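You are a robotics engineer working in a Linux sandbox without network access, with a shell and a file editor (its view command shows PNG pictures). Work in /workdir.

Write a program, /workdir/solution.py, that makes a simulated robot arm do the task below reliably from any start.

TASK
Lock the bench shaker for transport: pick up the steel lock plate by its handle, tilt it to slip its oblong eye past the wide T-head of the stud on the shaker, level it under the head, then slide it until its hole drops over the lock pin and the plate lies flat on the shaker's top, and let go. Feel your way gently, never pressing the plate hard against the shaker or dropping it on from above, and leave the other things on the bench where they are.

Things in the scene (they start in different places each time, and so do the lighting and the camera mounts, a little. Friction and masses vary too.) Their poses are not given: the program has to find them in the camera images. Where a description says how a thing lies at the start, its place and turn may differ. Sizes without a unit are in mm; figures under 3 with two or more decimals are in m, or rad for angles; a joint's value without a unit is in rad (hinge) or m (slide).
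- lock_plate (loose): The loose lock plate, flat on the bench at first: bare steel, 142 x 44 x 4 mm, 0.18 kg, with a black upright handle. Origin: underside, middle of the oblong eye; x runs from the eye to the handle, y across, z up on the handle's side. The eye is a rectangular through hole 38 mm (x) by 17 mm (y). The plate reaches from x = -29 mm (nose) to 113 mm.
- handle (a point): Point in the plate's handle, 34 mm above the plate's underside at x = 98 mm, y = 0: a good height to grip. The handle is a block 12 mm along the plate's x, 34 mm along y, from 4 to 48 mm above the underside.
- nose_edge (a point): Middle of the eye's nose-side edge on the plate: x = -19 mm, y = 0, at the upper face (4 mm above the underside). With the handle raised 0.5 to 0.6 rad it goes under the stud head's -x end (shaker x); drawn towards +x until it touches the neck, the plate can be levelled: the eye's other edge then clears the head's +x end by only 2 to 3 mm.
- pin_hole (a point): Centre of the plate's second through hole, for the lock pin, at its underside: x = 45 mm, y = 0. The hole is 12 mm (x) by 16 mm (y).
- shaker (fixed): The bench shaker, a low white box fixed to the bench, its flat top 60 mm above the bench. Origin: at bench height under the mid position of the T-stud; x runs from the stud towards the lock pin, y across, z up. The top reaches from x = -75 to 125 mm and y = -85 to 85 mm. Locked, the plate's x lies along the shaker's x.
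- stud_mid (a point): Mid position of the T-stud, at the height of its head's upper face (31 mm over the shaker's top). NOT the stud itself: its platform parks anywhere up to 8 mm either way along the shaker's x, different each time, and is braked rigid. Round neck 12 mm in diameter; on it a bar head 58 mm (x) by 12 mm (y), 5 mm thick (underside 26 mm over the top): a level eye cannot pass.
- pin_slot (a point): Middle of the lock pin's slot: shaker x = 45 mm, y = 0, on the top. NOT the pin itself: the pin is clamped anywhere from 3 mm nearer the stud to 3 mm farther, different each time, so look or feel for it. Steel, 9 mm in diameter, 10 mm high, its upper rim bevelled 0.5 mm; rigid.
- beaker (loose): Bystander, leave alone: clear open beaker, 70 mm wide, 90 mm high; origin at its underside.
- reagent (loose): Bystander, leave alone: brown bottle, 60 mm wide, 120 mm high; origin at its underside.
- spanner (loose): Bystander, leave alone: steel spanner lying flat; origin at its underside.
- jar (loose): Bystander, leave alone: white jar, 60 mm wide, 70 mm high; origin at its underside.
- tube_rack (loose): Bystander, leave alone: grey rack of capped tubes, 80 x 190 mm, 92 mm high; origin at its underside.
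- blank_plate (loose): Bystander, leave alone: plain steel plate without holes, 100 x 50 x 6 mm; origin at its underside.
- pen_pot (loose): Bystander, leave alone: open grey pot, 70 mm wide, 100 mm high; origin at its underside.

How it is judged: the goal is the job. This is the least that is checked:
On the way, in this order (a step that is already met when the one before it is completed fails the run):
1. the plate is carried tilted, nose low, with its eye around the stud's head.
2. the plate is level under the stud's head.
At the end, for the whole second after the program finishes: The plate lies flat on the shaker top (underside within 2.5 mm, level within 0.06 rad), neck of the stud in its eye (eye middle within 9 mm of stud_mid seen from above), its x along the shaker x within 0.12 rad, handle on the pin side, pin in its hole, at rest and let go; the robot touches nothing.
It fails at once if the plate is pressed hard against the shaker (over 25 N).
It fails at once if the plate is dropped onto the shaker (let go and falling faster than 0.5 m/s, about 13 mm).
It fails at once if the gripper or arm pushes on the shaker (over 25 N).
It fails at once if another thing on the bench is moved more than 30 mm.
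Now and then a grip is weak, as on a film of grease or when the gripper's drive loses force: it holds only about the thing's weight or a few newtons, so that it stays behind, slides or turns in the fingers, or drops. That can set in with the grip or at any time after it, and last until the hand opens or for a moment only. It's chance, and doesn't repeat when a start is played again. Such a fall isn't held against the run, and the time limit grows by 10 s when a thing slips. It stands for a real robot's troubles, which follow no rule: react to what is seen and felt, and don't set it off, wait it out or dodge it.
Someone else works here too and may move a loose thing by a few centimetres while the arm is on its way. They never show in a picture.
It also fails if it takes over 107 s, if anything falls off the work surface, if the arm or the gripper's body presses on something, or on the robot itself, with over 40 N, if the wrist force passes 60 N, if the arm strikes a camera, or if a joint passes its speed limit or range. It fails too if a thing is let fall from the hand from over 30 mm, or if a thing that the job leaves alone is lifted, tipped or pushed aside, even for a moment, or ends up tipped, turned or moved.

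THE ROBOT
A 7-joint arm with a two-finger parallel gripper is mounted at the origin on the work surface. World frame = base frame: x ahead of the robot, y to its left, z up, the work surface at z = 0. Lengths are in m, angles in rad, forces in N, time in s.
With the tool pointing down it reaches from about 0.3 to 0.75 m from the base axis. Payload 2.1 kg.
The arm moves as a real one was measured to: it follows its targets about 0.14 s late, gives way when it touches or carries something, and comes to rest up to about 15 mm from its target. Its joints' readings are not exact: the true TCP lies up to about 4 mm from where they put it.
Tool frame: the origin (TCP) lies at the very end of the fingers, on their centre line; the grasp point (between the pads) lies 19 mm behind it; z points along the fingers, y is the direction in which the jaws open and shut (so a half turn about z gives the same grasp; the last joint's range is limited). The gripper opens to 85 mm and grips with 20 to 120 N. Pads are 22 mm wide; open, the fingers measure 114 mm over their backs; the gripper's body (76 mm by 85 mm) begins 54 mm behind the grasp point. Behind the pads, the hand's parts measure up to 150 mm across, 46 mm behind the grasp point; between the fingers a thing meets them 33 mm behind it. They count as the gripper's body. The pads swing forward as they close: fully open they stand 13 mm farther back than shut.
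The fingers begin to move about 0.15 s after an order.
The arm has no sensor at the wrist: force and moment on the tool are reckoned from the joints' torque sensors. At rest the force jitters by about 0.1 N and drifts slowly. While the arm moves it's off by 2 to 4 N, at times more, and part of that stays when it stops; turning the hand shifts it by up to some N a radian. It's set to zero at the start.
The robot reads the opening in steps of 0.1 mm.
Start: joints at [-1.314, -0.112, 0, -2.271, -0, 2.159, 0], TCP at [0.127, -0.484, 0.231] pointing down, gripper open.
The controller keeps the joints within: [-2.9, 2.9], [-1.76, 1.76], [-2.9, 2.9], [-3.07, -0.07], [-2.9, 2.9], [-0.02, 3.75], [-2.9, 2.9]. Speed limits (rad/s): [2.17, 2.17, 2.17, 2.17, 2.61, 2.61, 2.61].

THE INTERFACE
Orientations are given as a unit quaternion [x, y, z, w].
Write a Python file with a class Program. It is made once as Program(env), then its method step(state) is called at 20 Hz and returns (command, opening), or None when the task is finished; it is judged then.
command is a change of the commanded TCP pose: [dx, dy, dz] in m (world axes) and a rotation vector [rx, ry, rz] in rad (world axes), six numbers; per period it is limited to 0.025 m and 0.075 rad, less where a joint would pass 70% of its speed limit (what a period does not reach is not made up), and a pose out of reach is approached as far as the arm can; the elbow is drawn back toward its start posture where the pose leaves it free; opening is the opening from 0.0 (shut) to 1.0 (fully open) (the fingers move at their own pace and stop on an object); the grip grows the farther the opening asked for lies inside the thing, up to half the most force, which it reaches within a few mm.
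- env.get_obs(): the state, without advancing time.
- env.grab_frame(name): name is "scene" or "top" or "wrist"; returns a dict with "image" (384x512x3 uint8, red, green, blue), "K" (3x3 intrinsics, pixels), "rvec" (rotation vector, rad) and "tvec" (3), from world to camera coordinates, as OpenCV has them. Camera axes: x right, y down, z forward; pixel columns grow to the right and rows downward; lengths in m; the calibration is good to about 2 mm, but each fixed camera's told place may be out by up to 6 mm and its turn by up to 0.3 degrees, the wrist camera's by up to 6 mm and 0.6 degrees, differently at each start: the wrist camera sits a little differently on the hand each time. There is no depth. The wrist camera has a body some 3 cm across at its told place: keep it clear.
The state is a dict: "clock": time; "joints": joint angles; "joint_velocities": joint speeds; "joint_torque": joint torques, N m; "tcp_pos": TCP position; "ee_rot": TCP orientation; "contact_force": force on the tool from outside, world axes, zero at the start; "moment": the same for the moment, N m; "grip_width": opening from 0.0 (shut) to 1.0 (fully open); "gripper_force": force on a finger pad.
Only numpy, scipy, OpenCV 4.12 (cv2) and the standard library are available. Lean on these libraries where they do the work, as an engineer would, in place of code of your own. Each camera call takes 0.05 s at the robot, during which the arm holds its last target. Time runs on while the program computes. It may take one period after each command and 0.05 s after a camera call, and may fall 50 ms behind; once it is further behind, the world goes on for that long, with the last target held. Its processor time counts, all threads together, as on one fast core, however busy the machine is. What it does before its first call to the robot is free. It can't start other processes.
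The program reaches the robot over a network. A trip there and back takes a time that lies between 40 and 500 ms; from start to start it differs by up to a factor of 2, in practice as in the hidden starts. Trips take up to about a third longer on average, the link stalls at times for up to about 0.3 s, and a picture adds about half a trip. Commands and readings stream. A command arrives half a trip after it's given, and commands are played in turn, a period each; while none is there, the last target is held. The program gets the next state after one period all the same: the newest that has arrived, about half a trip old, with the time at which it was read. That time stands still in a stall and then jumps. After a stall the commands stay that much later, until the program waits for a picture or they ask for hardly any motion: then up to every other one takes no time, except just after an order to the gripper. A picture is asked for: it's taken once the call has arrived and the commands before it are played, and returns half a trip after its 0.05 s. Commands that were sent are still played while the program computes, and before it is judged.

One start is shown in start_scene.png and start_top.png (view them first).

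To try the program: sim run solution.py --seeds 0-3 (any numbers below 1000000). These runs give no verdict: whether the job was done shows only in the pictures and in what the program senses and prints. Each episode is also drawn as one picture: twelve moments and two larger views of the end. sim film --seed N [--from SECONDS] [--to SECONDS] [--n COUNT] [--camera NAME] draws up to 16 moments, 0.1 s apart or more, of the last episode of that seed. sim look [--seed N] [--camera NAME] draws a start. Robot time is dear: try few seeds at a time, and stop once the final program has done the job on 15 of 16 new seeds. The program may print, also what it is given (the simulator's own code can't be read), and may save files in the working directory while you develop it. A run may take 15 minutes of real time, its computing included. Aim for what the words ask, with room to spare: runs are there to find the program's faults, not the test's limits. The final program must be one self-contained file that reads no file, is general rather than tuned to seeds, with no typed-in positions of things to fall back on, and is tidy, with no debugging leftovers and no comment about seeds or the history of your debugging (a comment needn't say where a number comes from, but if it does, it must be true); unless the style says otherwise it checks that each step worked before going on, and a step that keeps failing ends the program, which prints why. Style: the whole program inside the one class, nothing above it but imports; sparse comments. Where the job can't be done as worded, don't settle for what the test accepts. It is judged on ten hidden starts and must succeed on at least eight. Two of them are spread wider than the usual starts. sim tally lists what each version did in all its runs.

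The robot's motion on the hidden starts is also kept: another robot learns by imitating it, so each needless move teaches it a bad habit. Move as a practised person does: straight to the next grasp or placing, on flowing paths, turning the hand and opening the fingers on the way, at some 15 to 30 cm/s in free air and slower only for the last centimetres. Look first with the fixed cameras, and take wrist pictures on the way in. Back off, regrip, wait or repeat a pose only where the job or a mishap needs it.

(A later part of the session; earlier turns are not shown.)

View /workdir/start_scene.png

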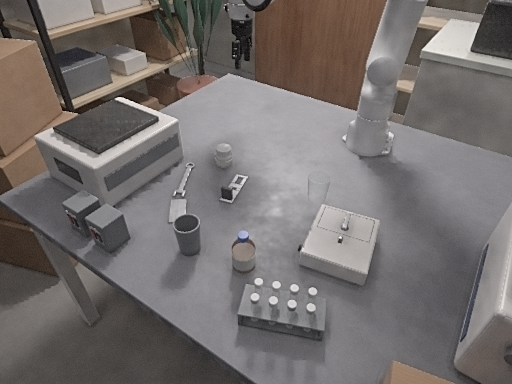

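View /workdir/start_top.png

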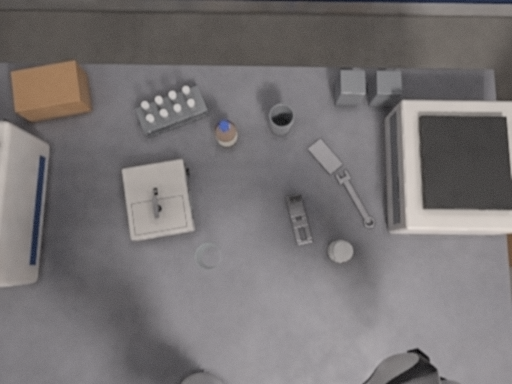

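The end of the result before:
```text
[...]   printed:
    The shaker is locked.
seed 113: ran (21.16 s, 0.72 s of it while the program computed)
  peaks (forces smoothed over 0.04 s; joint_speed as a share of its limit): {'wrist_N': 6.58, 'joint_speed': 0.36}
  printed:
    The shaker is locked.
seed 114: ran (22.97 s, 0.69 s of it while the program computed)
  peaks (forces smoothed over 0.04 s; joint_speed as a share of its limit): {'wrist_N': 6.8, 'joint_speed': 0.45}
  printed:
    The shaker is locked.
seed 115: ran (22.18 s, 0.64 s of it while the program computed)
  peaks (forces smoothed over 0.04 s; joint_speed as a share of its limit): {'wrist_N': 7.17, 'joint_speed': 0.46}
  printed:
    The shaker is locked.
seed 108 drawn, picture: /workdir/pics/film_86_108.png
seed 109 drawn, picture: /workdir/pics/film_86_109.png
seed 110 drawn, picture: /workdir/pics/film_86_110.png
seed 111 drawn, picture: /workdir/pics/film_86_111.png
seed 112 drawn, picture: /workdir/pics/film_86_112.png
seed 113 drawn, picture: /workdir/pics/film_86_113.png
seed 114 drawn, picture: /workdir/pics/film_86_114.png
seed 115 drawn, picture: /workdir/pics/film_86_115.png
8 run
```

```bash
cd /workdir; cat > ends.py <<'E'
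import sys,cv2,numpy as np
ims=[cv2.putText(cv2.resize(cv2.imread(f)[675:],None,fx=.8,fy=.8),f[-7:-4],(200,20),0,.7,(0,255,255),2) for f in sys.argv[1:]]
cv2.imwrite('pics/e.png',np.vstack([np.hstack(ims[i:i+2]) for i in range(0,len(ims),2)]))
E
python3 ends.py pics/film_86_1*.png
```

View /workdir/pics/e.png

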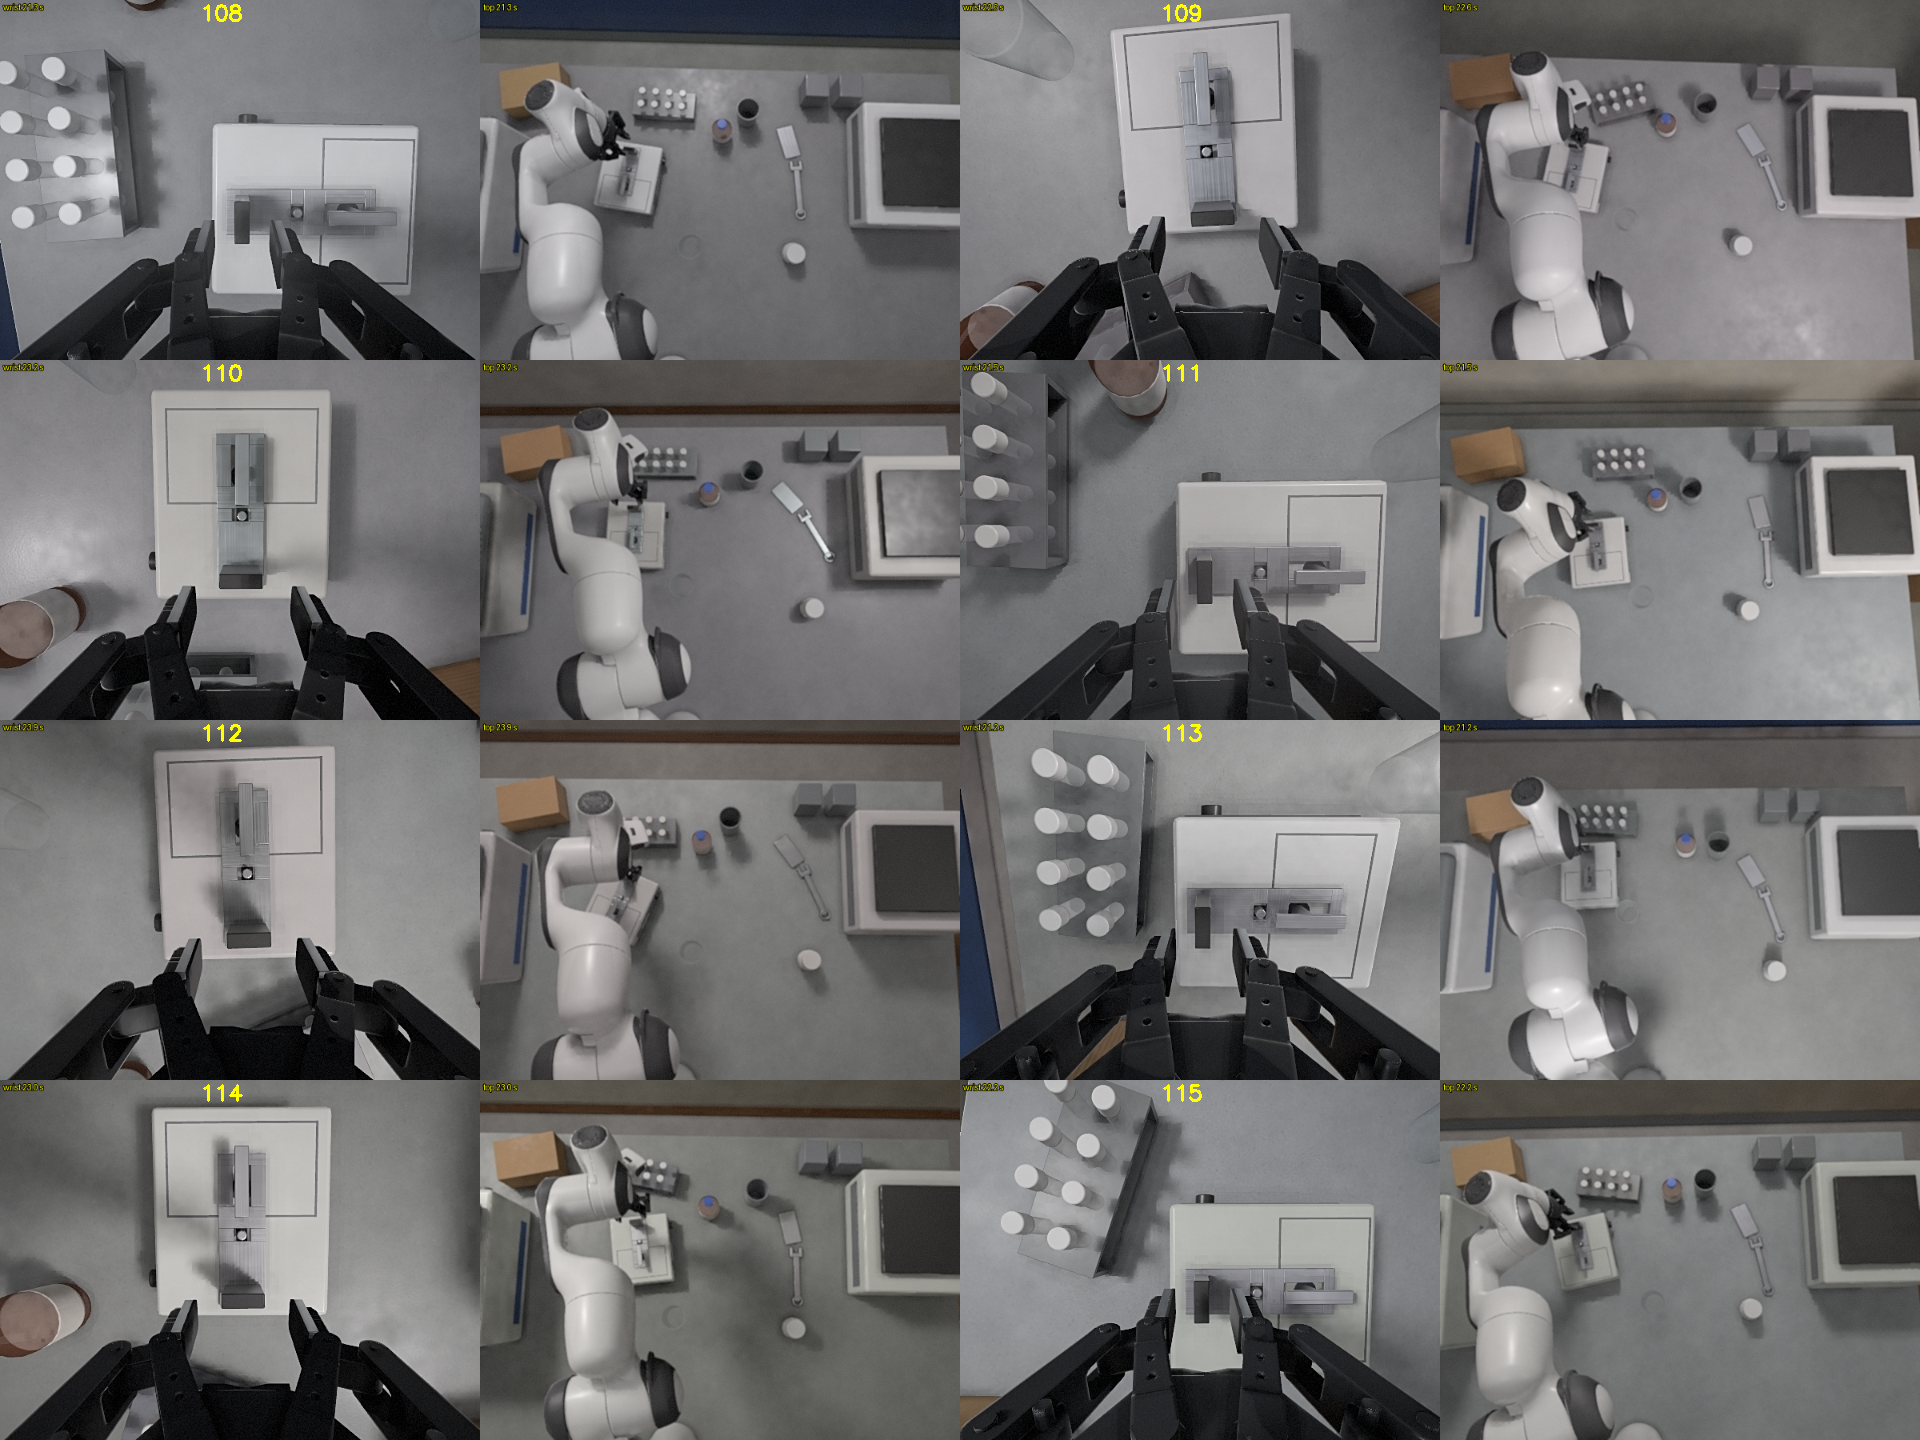

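```bash
cd /workdir; sim run solution.py --seeds 116-123 | tee -a final.log | tee l8.log | grep -v drawn; python3 ends.py $(grep -o '/workdir/pics/film[^ ]*png' l8.log); sim tally | tail -7
```

View /workdir/pics/e.png

```text
seed 116: ran (24.51 s, 0.62 s of it while the program computed)
  peaks (forces smoothed over 0.04 s; joint_speed as a share of its limit): {'wrist_N': 6.27, 'joint_speed': 0.38}
  printed:
    Try 1, at 7.8 s: the grip has gone weak.
    The shaker is locked.
seed 117: ran (21.38 s, 0.63 s of it while the program computed)
  peaks (forces smoothed over 0.04 s; joint_speed as a share of its limit): {'wrist_N': 7.09, 'joint_speed': 0.54}; upsets: ['lock_plate was moved 29 mm at 3.4 s']
  printed:
    The shaker is locked.
seed 118: ran (23.43 s, 0.66 s of it while the program computed)
  peaks (forces smoothed over 0.04 s; joint_speed as a share of its limit): {'wrist_N': 6.67, 'joint_speed': 0.45}; upsets: ['lock_plate was moved 15 mm at 4.2 s']
  printed:
    Try 1, at 7.5 s: the grip has gone weak.
    The shaker is locked.
seed 119: ran (21.84 s, 0.64 s of it while the program computed)
  peaks (forces smoothed over 0.04 s; joint_speed as a share of its limit): {'wrist_N': 6.24, 'joint_speed': 0.26}; upsets: ['lock_plate was moved 27 mm at 3.4 s']
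  printed:
    The shaker is locked.
seed 120: ran (20.69 s, 0.61 s of it while the program computed)
  peaks (forces smoothed over 0.04 s; joint_speed as a share of its limit): {'wrist_N': 6.6, 'joint_speed': 0.35}
  printed:
    The shaker is locked.
seed 121: ran (22.59 s, 0.62 s of it while the program computed)
  peaks (forces smoothed over 0.04 s; joint_speed as a share of its limit): {'wrist_N': 6.74, 'joint_speed': 0.36}; upsets: ['lock_plate was moved 15 mm at 3.7 s']
  printed:
    The shaker is locked.
seed 122: ran (20.86 s, 0.62 s of it while the program computed)
  peaks (forces smoothed over 0.04 s; joint_speed as a share of its limit): {'wrist_N': 7.21, 'joint_speed': 0.29}; upsets: ['lock_plate was moved 25 mm at 3.2 s']
  printed:
    The shaker is locked.
seed 123: ran (21.63 s, 0.59 s of it while the program computed)
  peaks (forces smoothed over 0.04 s; joint_speed as a share of its limit): {'wrist_N': 7.01, 'joint_speed': 0.39}; upsets: ['lock_plate was moved 18 mm at 3.0 s']
  printed:
    The shaker is locked.
8 run
version 8, dev.py: 6 runs, on seeds 2,8-10,14,19; peak wrist force 28 N, highest fall 52 mm, largest shift of a thing to be left alone 0 mm
version 9, dev.py: 6 runs, on seeds 2-3,6,9-10,19; peak wrist force 0 N, highest fall 0 mm, largest shift of a thing to be left alone 0 mm
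version 10, dev.py: 6 runs, on seeds 2-3,6,9-10,19; peak wrist force 39 N, highest fall 137 mm, largest shift of a thing to be left alone 0 mm
version 11, solution.py: 8 runs, on seeds 100-107; peak wrist force 8 N, highest fall 0 mm, largest shift of a thing to be left alone 0 mm
version 12, dev.py: 2 runs, on seeds 102; peak wrist force 8 N, highest fall 0 mm, largest shift of a thing to be left alone 0 mm
version 13, dev.py: 1 runs, on seeds 102; peak wrist force 7 N, highest fall 0 mm, largest shift of a thing to be left alone 0 mm
version 14, solution.py as it stands: 16 runs, on seeds 108-123; peak wrist force 8 N, highest fall 0 mm, largest shift of a thing to be left alone 5 mm
```

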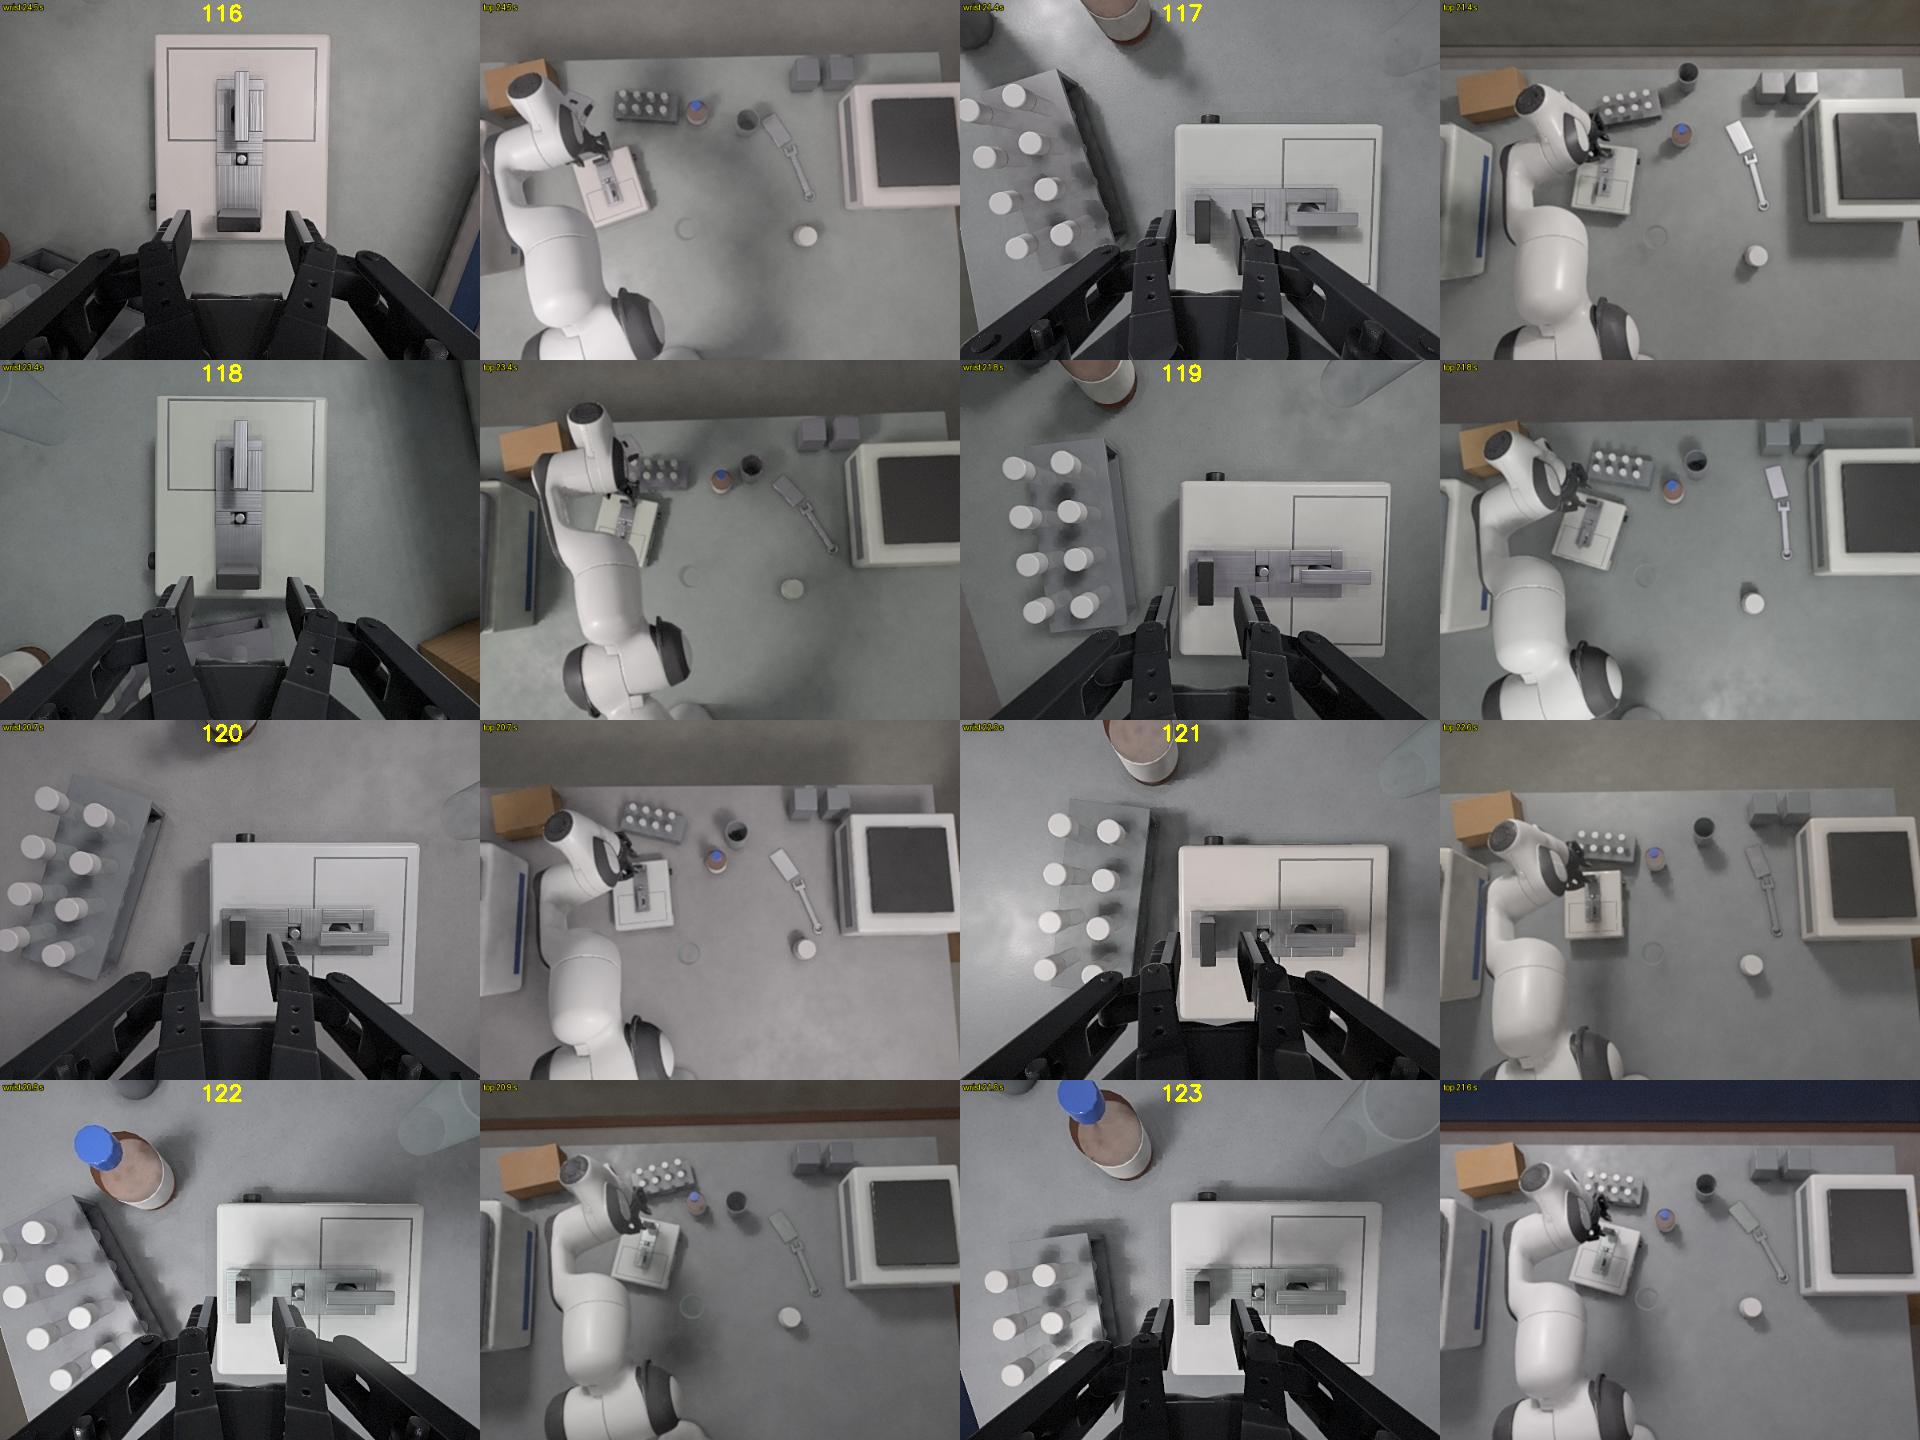

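```bash
cd /workdir; for n in $(seq 108 123); do sim look --seed $n --camera top; done; ls pics | grep film_ | tail -30
```

```text
picture: /workdir/pics/look_4.png
picture: /workdir/pics/look_5.png
picture: /workdir/pics/look_6.png
picture: /workdir/pics/look_7.png
picture: /workdir/pics/look_8.png
picture: /workdir/pics/look_9.png
picture: /workdir/pics/look_10.png
picture: /workdir/pics/look_11.png
picture: /workdir/pics/look_12.png
picture: /workdir/pics/look_13.png
picture: /workdir/pics/look_14.png
picture: /workdir/pics/look_15.png
picture: /workdir/pics/look_16.png
picture: /workdir/pics/look_17.png
picture: /workdir/pics/look_18.png
picture: /workdir/pics/look_19.png
film_67_3.png
film_67_6.png
film_67_9.png
film_75_100.png
film_75_101.png
film_75_102.png
film_75_103.png
film_75_104.png
film_75_105.png
film_75_106.png
film_75_107.png
film_76_102.png
film_77_102.png
film_78_102.png
film_86_108.png
film_86_109.png
film_86_110.png
film_86_111.png
film_86_112.png
film_86_113.png
film_86_114.png
film_86_115.png
film_94_116.png
film_94_117.png
film_94_118.png
film_94_119.png
film_94_120.png
film_94_121.png
film_94_122.png
film_94_123.png
```

```bash
cd /workdir; python3 - <<'E'
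import cv2,glob,numpy as np
ims=[]
for k,n in enumerate(range(108,124)):
    a=cv2.imread(f'pics/look_{4+k}.png');b=cv2.imread(glob.glob(f'pics/film_*_{n}.png')[0])[675:,600:]
    a=cv2.resize(a,b.shape[1::-1],interpolation=cv2.INTER_AREA)
    g=lambda x:cv2.GaussianBlur(cv2.cvtColor(x,6),(0,0),.8)
    A,B=g(a),g(b);im=np.dstack([A,A,B])[40:360,140:470]
    ims.append(cv2.putText(cv2.resize(im,None,fx=1.5,fy=1.5),str(n),(5,20),0,.7,(0,255,255),2))
print(cv2.imread('pics/look_4.png').shape)
cv2.imwrite('pics/d.png',np.vstack([np.hstack(ims[i:i+4]) for i in range(0,16,4)]))
E
```

View /workdir/pics/d.png

```text
(384, 512, 3)
```

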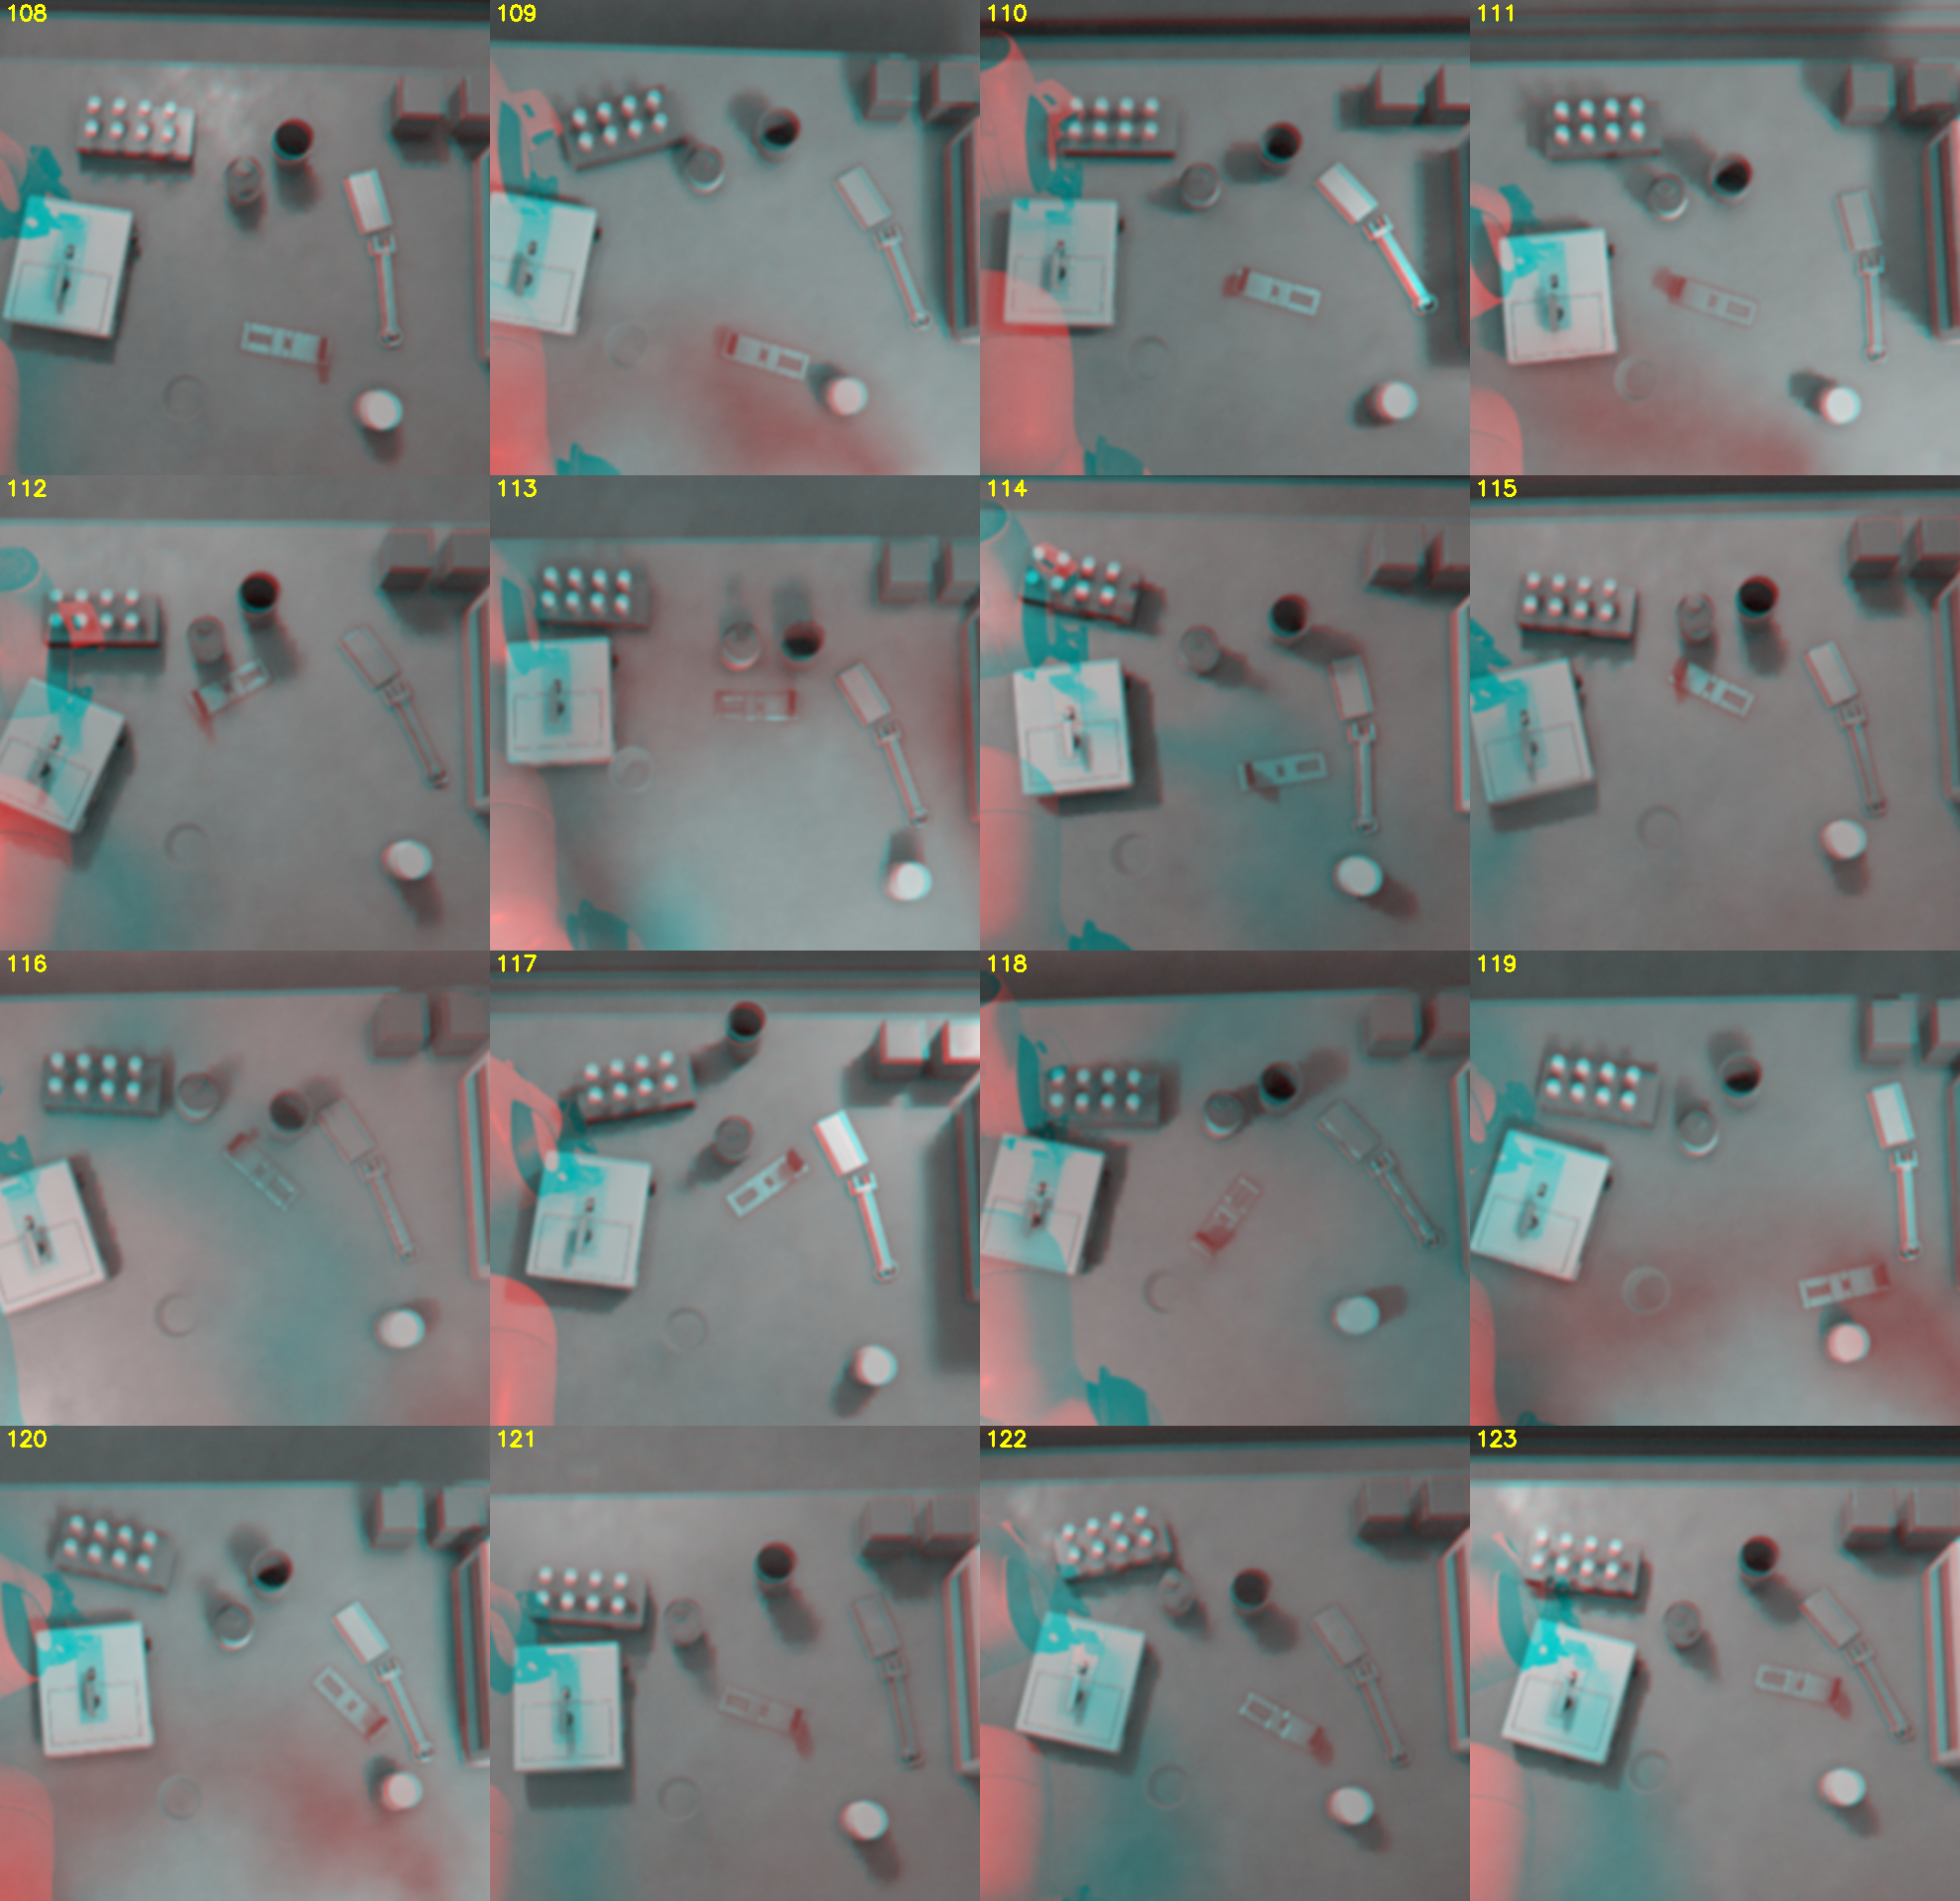

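```bash
cd /workdir; python3 - <<'E'
import cv2,glob,numpy as np
ims=[]
for k,n in enumerate(range(108,124)):
    a=cv2.imread(f'pics/look_{4+k}.png');b=cv2.imread(glob.glob(f'pics/film_*_{n}.png')[0])[675:,600:]
    a=cv2.resize(a,b.shape[1::-1],interpolation=cv2.INTER_CUBIC)
    g=lambda x:cv2.GaussianBlur(cv2.cvtColor(x,6).astype('f4'),(0,0),1)
    A,B=g(a),g(b);A-=cv2.GaussianBlur(A,(0,0),6);B-=cv2.GaussianBlur(B,(0,0),6)
    m=np.zeros(A.shape,'u1');m[20:400,240:590]=1;m[20:200,160:]=1
    W=cv2.findTransformECC(B,A,np.eye(2,3,dtype='f4'),cv2.MOTION_AFFINE,(3,100,1e-6),m)[1]
    A=cv2.warpAffine(A,W,A.shape[::-1],flags=cv2.INTER_LINEAR|cv2.WARP_INVERSE_MAP)
    im=np.clip(128+5*(A-B),0,255).astype('u1')[40:360,140:470]
    ims.append(cv2.putText(cv2.resize(im,None,fx=1.5,fy=1.5),str(n),(5,20),0,.7,255,2))
cv2.imwrite('pics/d.png',np.vstack([np.hstack(ims[i:i+4]) for i in range(0,16,4)]))
E
```

View /workdir/pics/d.png

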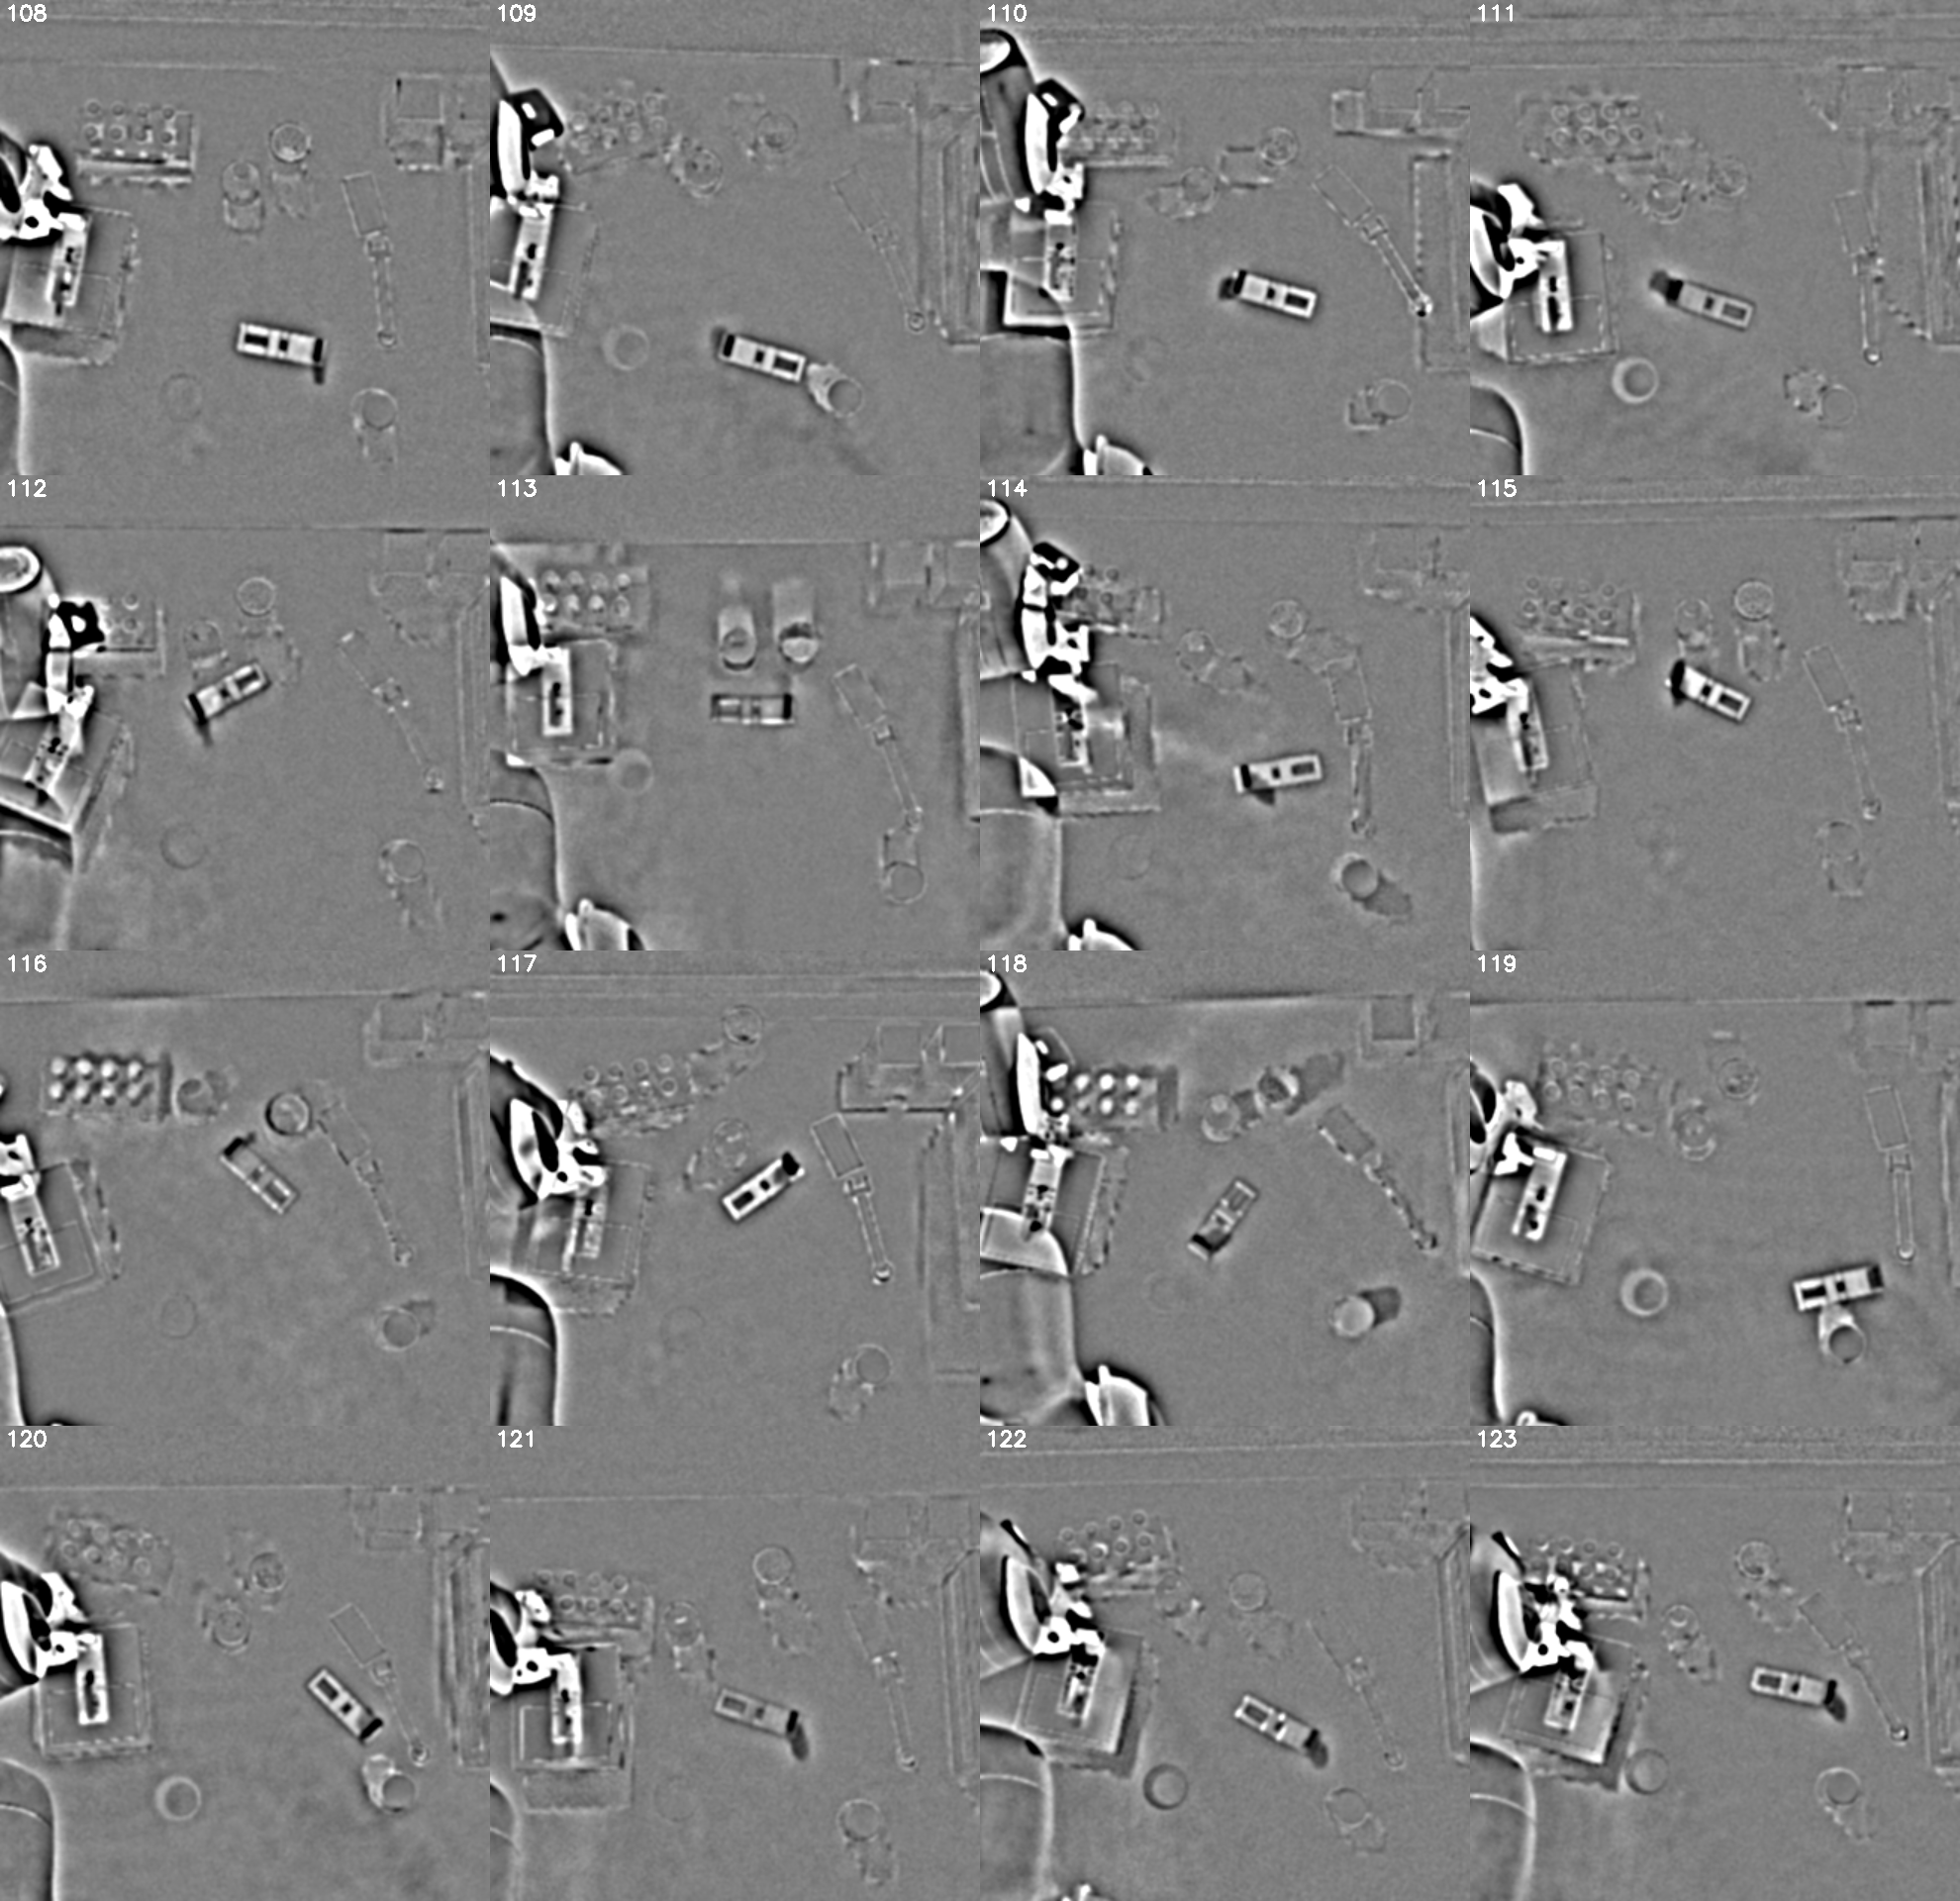

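```bash
cd /workdir; sim film --seed 116 --from 4.5 --to 9 --n 16 --camera wrist; sim film --seed 116 --from 4.5 --to 9 --n 16 --camera scene; sim film --seed 118 --from 5 --to 9 --n 16 --camera wrist
```

```text
picture: /workdir/pics/part_5_116.png
picture: /workdir/pics/part_6_116.png
picture: /workdir/pics/part_7_118.png
```

View /workdir/pics/part_5_116.png

View /workdir/pics/part_6_116.png

View /workdir/pics/part_7_118.png

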